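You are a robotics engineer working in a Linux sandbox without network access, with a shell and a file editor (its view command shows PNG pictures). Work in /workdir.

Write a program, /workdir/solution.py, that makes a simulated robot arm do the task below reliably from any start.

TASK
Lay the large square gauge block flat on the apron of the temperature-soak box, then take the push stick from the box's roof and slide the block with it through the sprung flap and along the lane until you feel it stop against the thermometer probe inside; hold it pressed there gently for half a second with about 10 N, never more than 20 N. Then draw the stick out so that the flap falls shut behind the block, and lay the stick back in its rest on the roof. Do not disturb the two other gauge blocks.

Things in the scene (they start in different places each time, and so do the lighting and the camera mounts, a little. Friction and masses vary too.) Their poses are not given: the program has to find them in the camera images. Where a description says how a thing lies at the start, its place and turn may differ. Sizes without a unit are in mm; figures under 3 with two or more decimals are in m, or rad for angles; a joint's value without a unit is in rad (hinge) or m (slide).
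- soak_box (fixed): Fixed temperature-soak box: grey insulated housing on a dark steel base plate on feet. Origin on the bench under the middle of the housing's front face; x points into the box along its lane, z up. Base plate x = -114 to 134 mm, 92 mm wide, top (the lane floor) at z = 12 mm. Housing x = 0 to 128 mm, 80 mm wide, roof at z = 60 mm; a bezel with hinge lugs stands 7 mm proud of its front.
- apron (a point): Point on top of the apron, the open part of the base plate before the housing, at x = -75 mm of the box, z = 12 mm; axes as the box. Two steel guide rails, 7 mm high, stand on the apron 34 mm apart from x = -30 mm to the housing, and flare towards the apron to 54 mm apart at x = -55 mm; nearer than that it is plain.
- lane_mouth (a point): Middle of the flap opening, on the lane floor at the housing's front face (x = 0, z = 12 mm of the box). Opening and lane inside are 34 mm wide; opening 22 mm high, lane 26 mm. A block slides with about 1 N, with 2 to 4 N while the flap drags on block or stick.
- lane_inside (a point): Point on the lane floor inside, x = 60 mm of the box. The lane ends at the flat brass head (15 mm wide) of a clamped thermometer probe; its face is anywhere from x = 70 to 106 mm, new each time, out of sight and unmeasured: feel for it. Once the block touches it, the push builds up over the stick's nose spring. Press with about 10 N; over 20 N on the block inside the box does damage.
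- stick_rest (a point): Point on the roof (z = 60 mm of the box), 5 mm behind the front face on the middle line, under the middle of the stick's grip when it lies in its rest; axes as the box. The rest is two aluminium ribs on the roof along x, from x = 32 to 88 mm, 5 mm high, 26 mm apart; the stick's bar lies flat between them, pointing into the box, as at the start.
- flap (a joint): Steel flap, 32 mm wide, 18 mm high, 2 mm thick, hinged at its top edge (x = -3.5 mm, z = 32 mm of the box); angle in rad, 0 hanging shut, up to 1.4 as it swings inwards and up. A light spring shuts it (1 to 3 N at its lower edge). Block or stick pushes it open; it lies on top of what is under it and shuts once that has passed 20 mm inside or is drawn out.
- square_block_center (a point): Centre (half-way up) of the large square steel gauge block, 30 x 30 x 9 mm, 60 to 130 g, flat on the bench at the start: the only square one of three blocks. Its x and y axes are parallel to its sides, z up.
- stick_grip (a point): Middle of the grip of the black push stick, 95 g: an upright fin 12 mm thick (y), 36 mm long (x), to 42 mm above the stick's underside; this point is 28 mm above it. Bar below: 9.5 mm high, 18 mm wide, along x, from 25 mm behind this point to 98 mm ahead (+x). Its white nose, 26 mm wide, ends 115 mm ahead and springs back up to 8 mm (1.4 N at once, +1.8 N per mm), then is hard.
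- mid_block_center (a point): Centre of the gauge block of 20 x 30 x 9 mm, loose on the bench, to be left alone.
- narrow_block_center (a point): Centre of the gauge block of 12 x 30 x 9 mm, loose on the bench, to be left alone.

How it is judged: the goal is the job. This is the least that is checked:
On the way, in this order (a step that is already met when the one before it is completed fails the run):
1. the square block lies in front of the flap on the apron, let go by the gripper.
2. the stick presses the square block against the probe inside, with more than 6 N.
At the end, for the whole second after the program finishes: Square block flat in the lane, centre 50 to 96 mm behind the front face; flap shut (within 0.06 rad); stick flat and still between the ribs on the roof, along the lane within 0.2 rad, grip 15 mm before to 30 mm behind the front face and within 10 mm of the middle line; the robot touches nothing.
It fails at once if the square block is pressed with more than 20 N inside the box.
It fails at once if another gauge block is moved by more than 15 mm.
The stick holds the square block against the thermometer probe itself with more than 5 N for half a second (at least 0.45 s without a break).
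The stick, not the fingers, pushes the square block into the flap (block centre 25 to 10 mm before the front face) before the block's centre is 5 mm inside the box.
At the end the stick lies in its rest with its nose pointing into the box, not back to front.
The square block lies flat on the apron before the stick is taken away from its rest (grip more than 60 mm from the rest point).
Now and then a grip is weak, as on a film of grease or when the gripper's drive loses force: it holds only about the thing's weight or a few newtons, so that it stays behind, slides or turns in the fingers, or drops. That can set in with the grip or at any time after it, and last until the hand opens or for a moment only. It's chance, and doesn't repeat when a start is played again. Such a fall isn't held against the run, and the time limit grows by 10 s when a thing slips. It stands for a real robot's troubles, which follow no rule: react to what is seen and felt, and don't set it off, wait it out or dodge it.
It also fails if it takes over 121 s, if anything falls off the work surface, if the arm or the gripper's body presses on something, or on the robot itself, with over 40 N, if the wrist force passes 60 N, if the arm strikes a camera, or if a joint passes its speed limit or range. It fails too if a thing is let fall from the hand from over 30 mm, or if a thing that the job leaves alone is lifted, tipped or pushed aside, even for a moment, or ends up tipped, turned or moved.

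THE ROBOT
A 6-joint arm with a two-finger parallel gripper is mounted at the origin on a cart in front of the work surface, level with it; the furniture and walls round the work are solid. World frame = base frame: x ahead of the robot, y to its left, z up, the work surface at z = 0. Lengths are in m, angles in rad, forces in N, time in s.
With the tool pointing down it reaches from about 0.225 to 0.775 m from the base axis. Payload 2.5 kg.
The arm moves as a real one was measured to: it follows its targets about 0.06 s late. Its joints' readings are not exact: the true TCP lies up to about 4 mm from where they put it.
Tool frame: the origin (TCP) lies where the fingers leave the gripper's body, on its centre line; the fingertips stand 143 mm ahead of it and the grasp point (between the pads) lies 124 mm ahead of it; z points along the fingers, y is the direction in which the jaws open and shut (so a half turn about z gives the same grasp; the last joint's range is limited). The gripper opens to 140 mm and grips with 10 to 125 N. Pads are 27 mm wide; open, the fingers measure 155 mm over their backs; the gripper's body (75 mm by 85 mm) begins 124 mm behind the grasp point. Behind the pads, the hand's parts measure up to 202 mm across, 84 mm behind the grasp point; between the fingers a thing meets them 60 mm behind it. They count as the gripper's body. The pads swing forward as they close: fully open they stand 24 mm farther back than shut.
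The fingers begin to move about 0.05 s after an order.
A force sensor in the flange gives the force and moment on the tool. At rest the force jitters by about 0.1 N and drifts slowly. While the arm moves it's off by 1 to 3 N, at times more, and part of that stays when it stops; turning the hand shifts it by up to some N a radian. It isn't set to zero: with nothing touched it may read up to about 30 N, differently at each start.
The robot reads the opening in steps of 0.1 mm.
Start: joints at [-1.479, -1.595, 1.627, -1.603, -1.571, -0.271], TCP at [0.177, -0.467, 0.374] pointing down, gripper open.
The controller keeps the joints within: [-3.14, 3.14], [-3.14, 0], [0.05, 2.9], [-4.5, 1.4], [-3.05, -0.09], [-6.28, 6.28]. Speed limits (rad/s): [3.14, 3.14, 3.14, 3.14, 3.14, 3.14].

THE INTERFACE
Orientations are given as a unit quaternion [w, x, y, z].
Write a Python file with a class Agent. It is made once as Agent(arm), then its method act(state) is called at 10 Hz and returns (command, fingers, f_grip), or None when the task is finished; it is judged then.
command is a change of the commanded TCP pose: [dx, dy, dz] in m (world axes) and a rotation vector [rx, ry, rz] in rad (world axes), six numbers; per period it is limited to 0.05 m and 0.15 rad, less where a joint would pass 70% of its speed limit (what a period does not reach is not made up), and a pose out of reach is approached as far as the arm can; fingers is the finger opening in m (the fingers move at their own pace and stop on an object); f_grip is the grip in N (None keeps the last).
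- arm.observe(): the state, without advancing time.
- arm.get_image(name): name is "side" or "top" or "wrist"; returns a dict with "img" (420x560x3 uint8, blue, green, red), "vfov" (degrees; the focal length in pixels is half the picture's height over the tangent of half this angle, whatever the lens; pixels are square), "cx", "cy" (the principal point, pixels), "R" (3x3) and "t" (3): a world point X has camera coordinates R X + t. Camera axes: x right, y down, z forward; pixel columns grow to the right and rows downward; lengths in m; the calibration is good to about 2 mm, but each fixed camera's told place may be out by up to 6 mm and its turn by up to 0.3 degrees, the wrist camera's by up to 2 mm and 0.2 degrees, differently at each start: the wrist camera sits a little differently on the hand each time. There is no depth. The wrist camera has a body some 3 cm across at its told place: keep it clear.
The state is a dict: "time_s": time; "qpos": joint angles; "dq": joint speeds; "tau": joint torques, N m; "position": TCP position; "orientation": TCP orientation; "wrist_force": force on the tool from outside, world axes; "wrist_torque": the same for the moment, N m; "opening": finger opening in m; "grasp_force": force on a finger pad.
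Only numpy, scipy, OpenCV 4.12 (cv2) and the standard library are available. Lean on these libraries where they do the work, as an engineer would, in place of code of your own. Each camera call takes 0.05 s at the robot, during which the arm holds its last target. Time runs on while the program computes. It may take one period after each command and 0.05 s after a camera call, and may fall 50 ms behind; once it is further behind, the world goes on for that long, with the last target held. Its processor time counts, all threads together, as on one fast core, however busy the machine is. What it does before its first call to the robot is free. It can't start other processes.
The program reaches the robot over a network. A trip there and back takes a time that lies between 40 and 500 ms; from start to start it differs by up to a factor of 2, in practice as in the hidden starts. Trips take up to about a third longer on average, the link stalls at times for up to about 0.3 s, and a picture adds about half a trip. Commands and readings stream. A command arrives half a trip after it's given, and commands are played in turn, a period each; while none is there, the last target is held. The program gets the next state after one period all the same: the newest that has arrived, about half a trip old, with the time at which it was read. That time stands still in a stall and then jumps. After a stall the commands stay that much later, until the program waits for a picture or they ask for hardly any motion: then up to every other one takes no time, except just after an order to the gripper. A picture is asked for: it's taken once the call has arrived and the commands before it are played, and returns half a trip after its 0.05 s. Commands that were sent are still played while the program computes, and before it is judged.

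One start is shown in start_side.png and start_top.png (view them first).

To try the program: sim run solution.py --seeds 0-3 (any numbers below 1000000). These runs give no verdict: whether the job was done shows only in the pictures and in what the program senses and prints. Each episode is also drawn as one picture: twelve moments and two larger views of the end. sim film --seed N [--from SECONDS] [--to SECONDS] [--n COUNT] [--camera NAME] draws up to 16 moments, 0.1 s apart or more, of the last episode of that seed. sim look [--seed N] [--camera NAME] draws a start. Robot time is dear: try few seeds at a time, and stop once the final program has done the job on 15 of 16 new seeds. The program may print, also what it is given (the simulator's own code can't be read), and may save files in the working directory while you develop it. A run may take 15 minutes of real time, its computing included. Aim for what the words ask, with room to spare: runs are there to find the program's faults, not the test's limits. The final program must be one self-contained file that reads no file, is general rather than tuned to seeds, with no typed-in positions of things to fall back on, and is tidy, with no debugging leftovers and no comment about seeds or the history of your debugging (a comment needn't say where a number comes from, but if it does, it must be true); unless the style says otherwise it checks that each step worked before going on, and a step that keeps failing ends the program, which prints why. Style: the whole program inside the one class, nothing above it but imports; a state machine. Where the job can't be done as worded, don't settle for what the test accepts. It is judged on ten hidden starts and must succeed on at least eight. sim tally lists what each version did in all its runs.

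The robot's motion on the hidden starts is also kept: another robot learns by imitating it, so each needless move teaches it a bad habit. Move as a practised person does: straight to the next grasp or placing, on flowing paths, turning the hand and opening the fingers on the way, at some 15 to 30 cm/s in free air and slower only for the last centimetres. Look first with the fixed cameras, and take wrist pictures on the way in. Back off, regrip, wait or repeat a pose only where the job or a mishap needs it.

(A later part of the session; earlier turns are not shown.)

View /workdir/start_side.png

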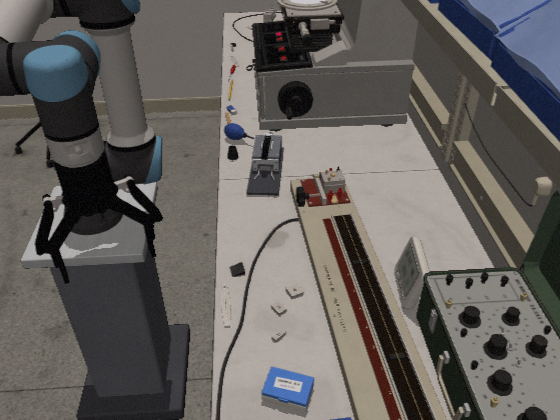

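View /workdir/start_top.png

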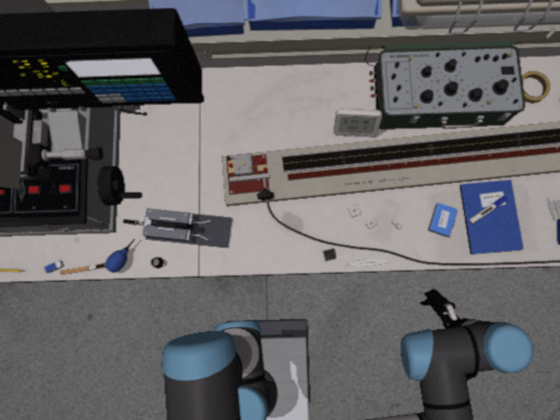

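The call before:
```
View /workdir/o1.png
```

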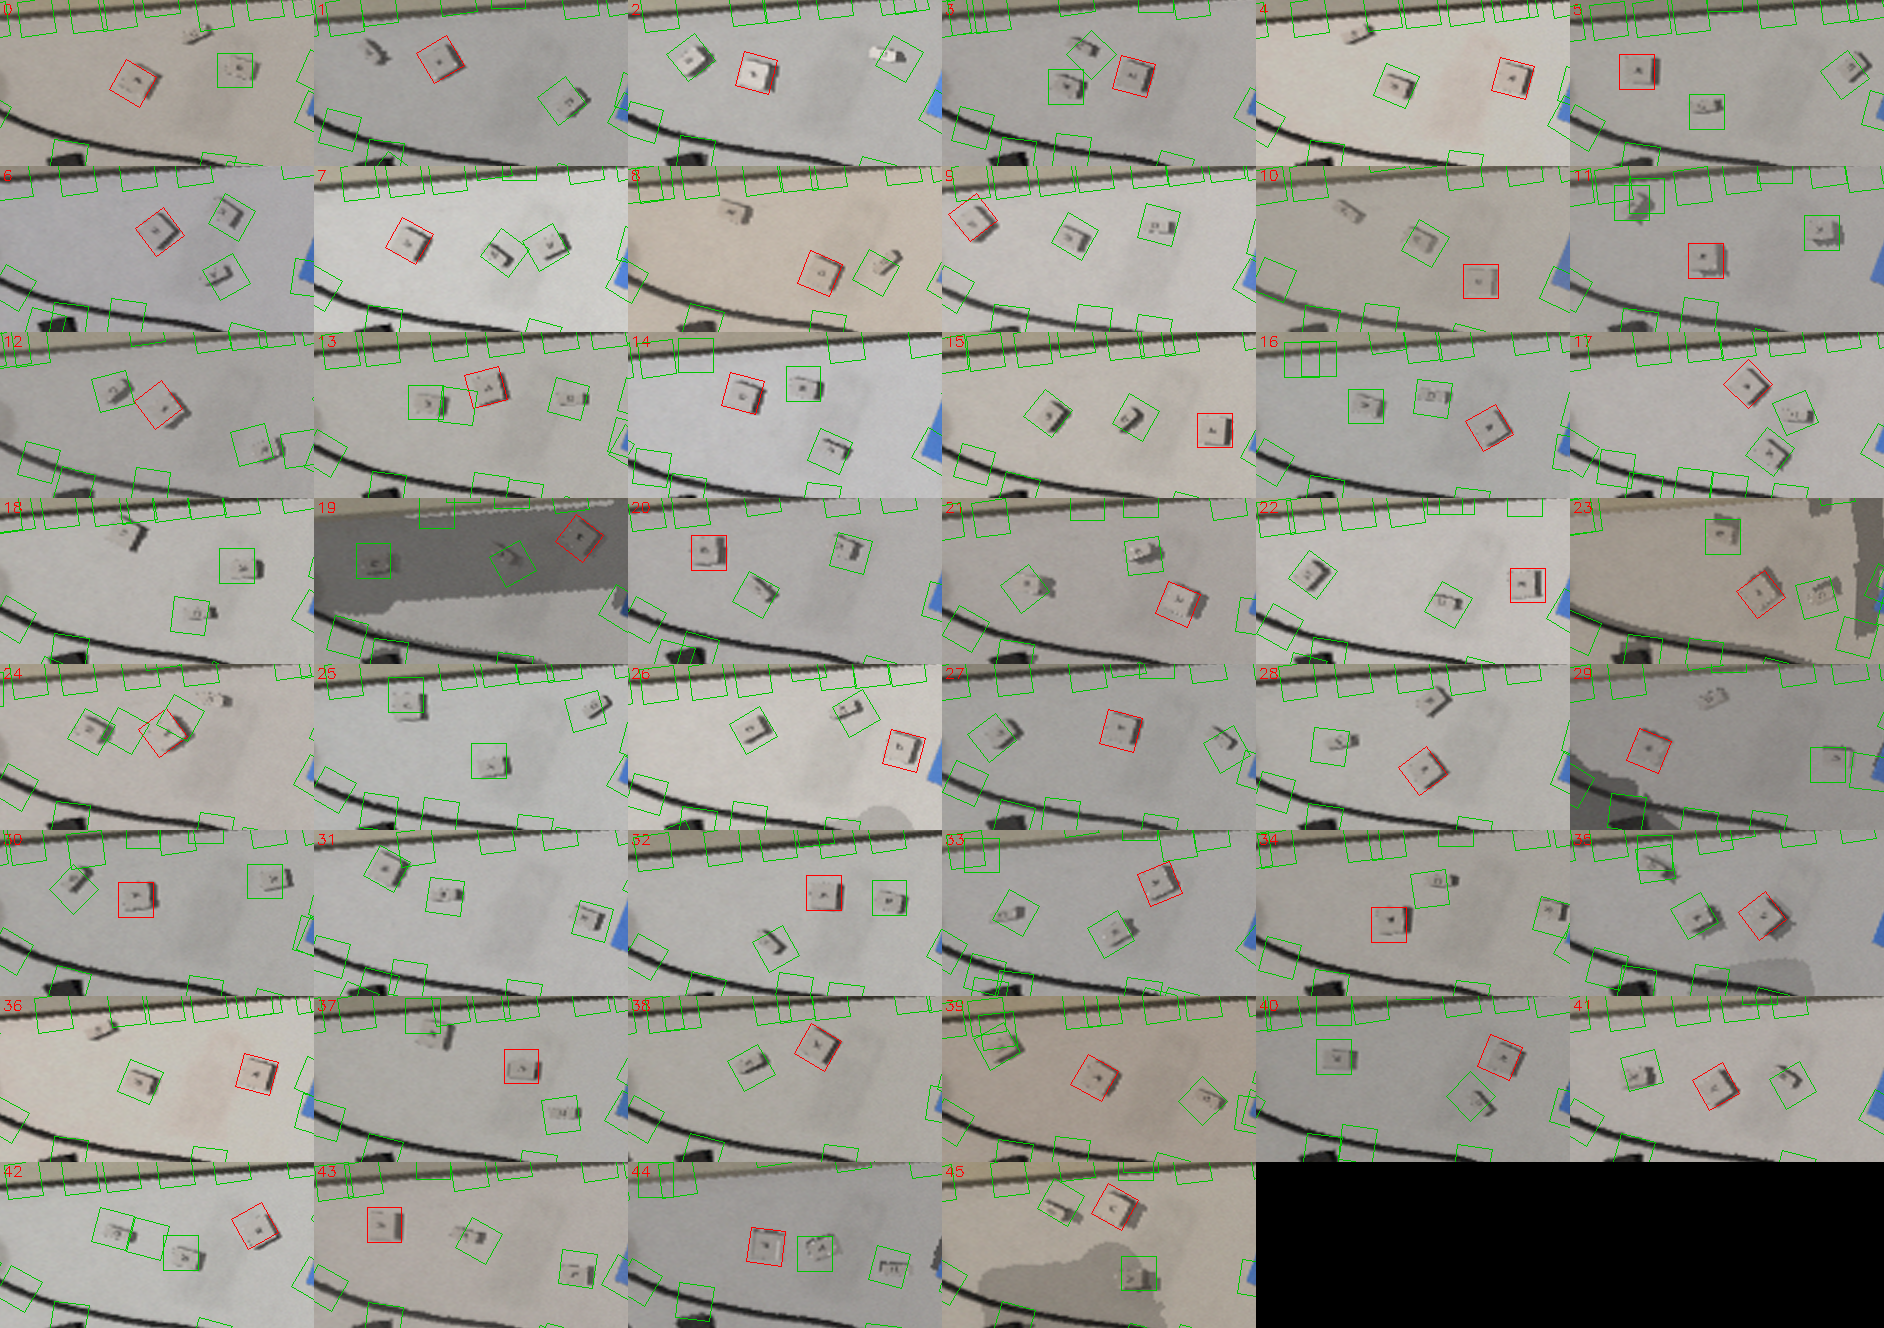

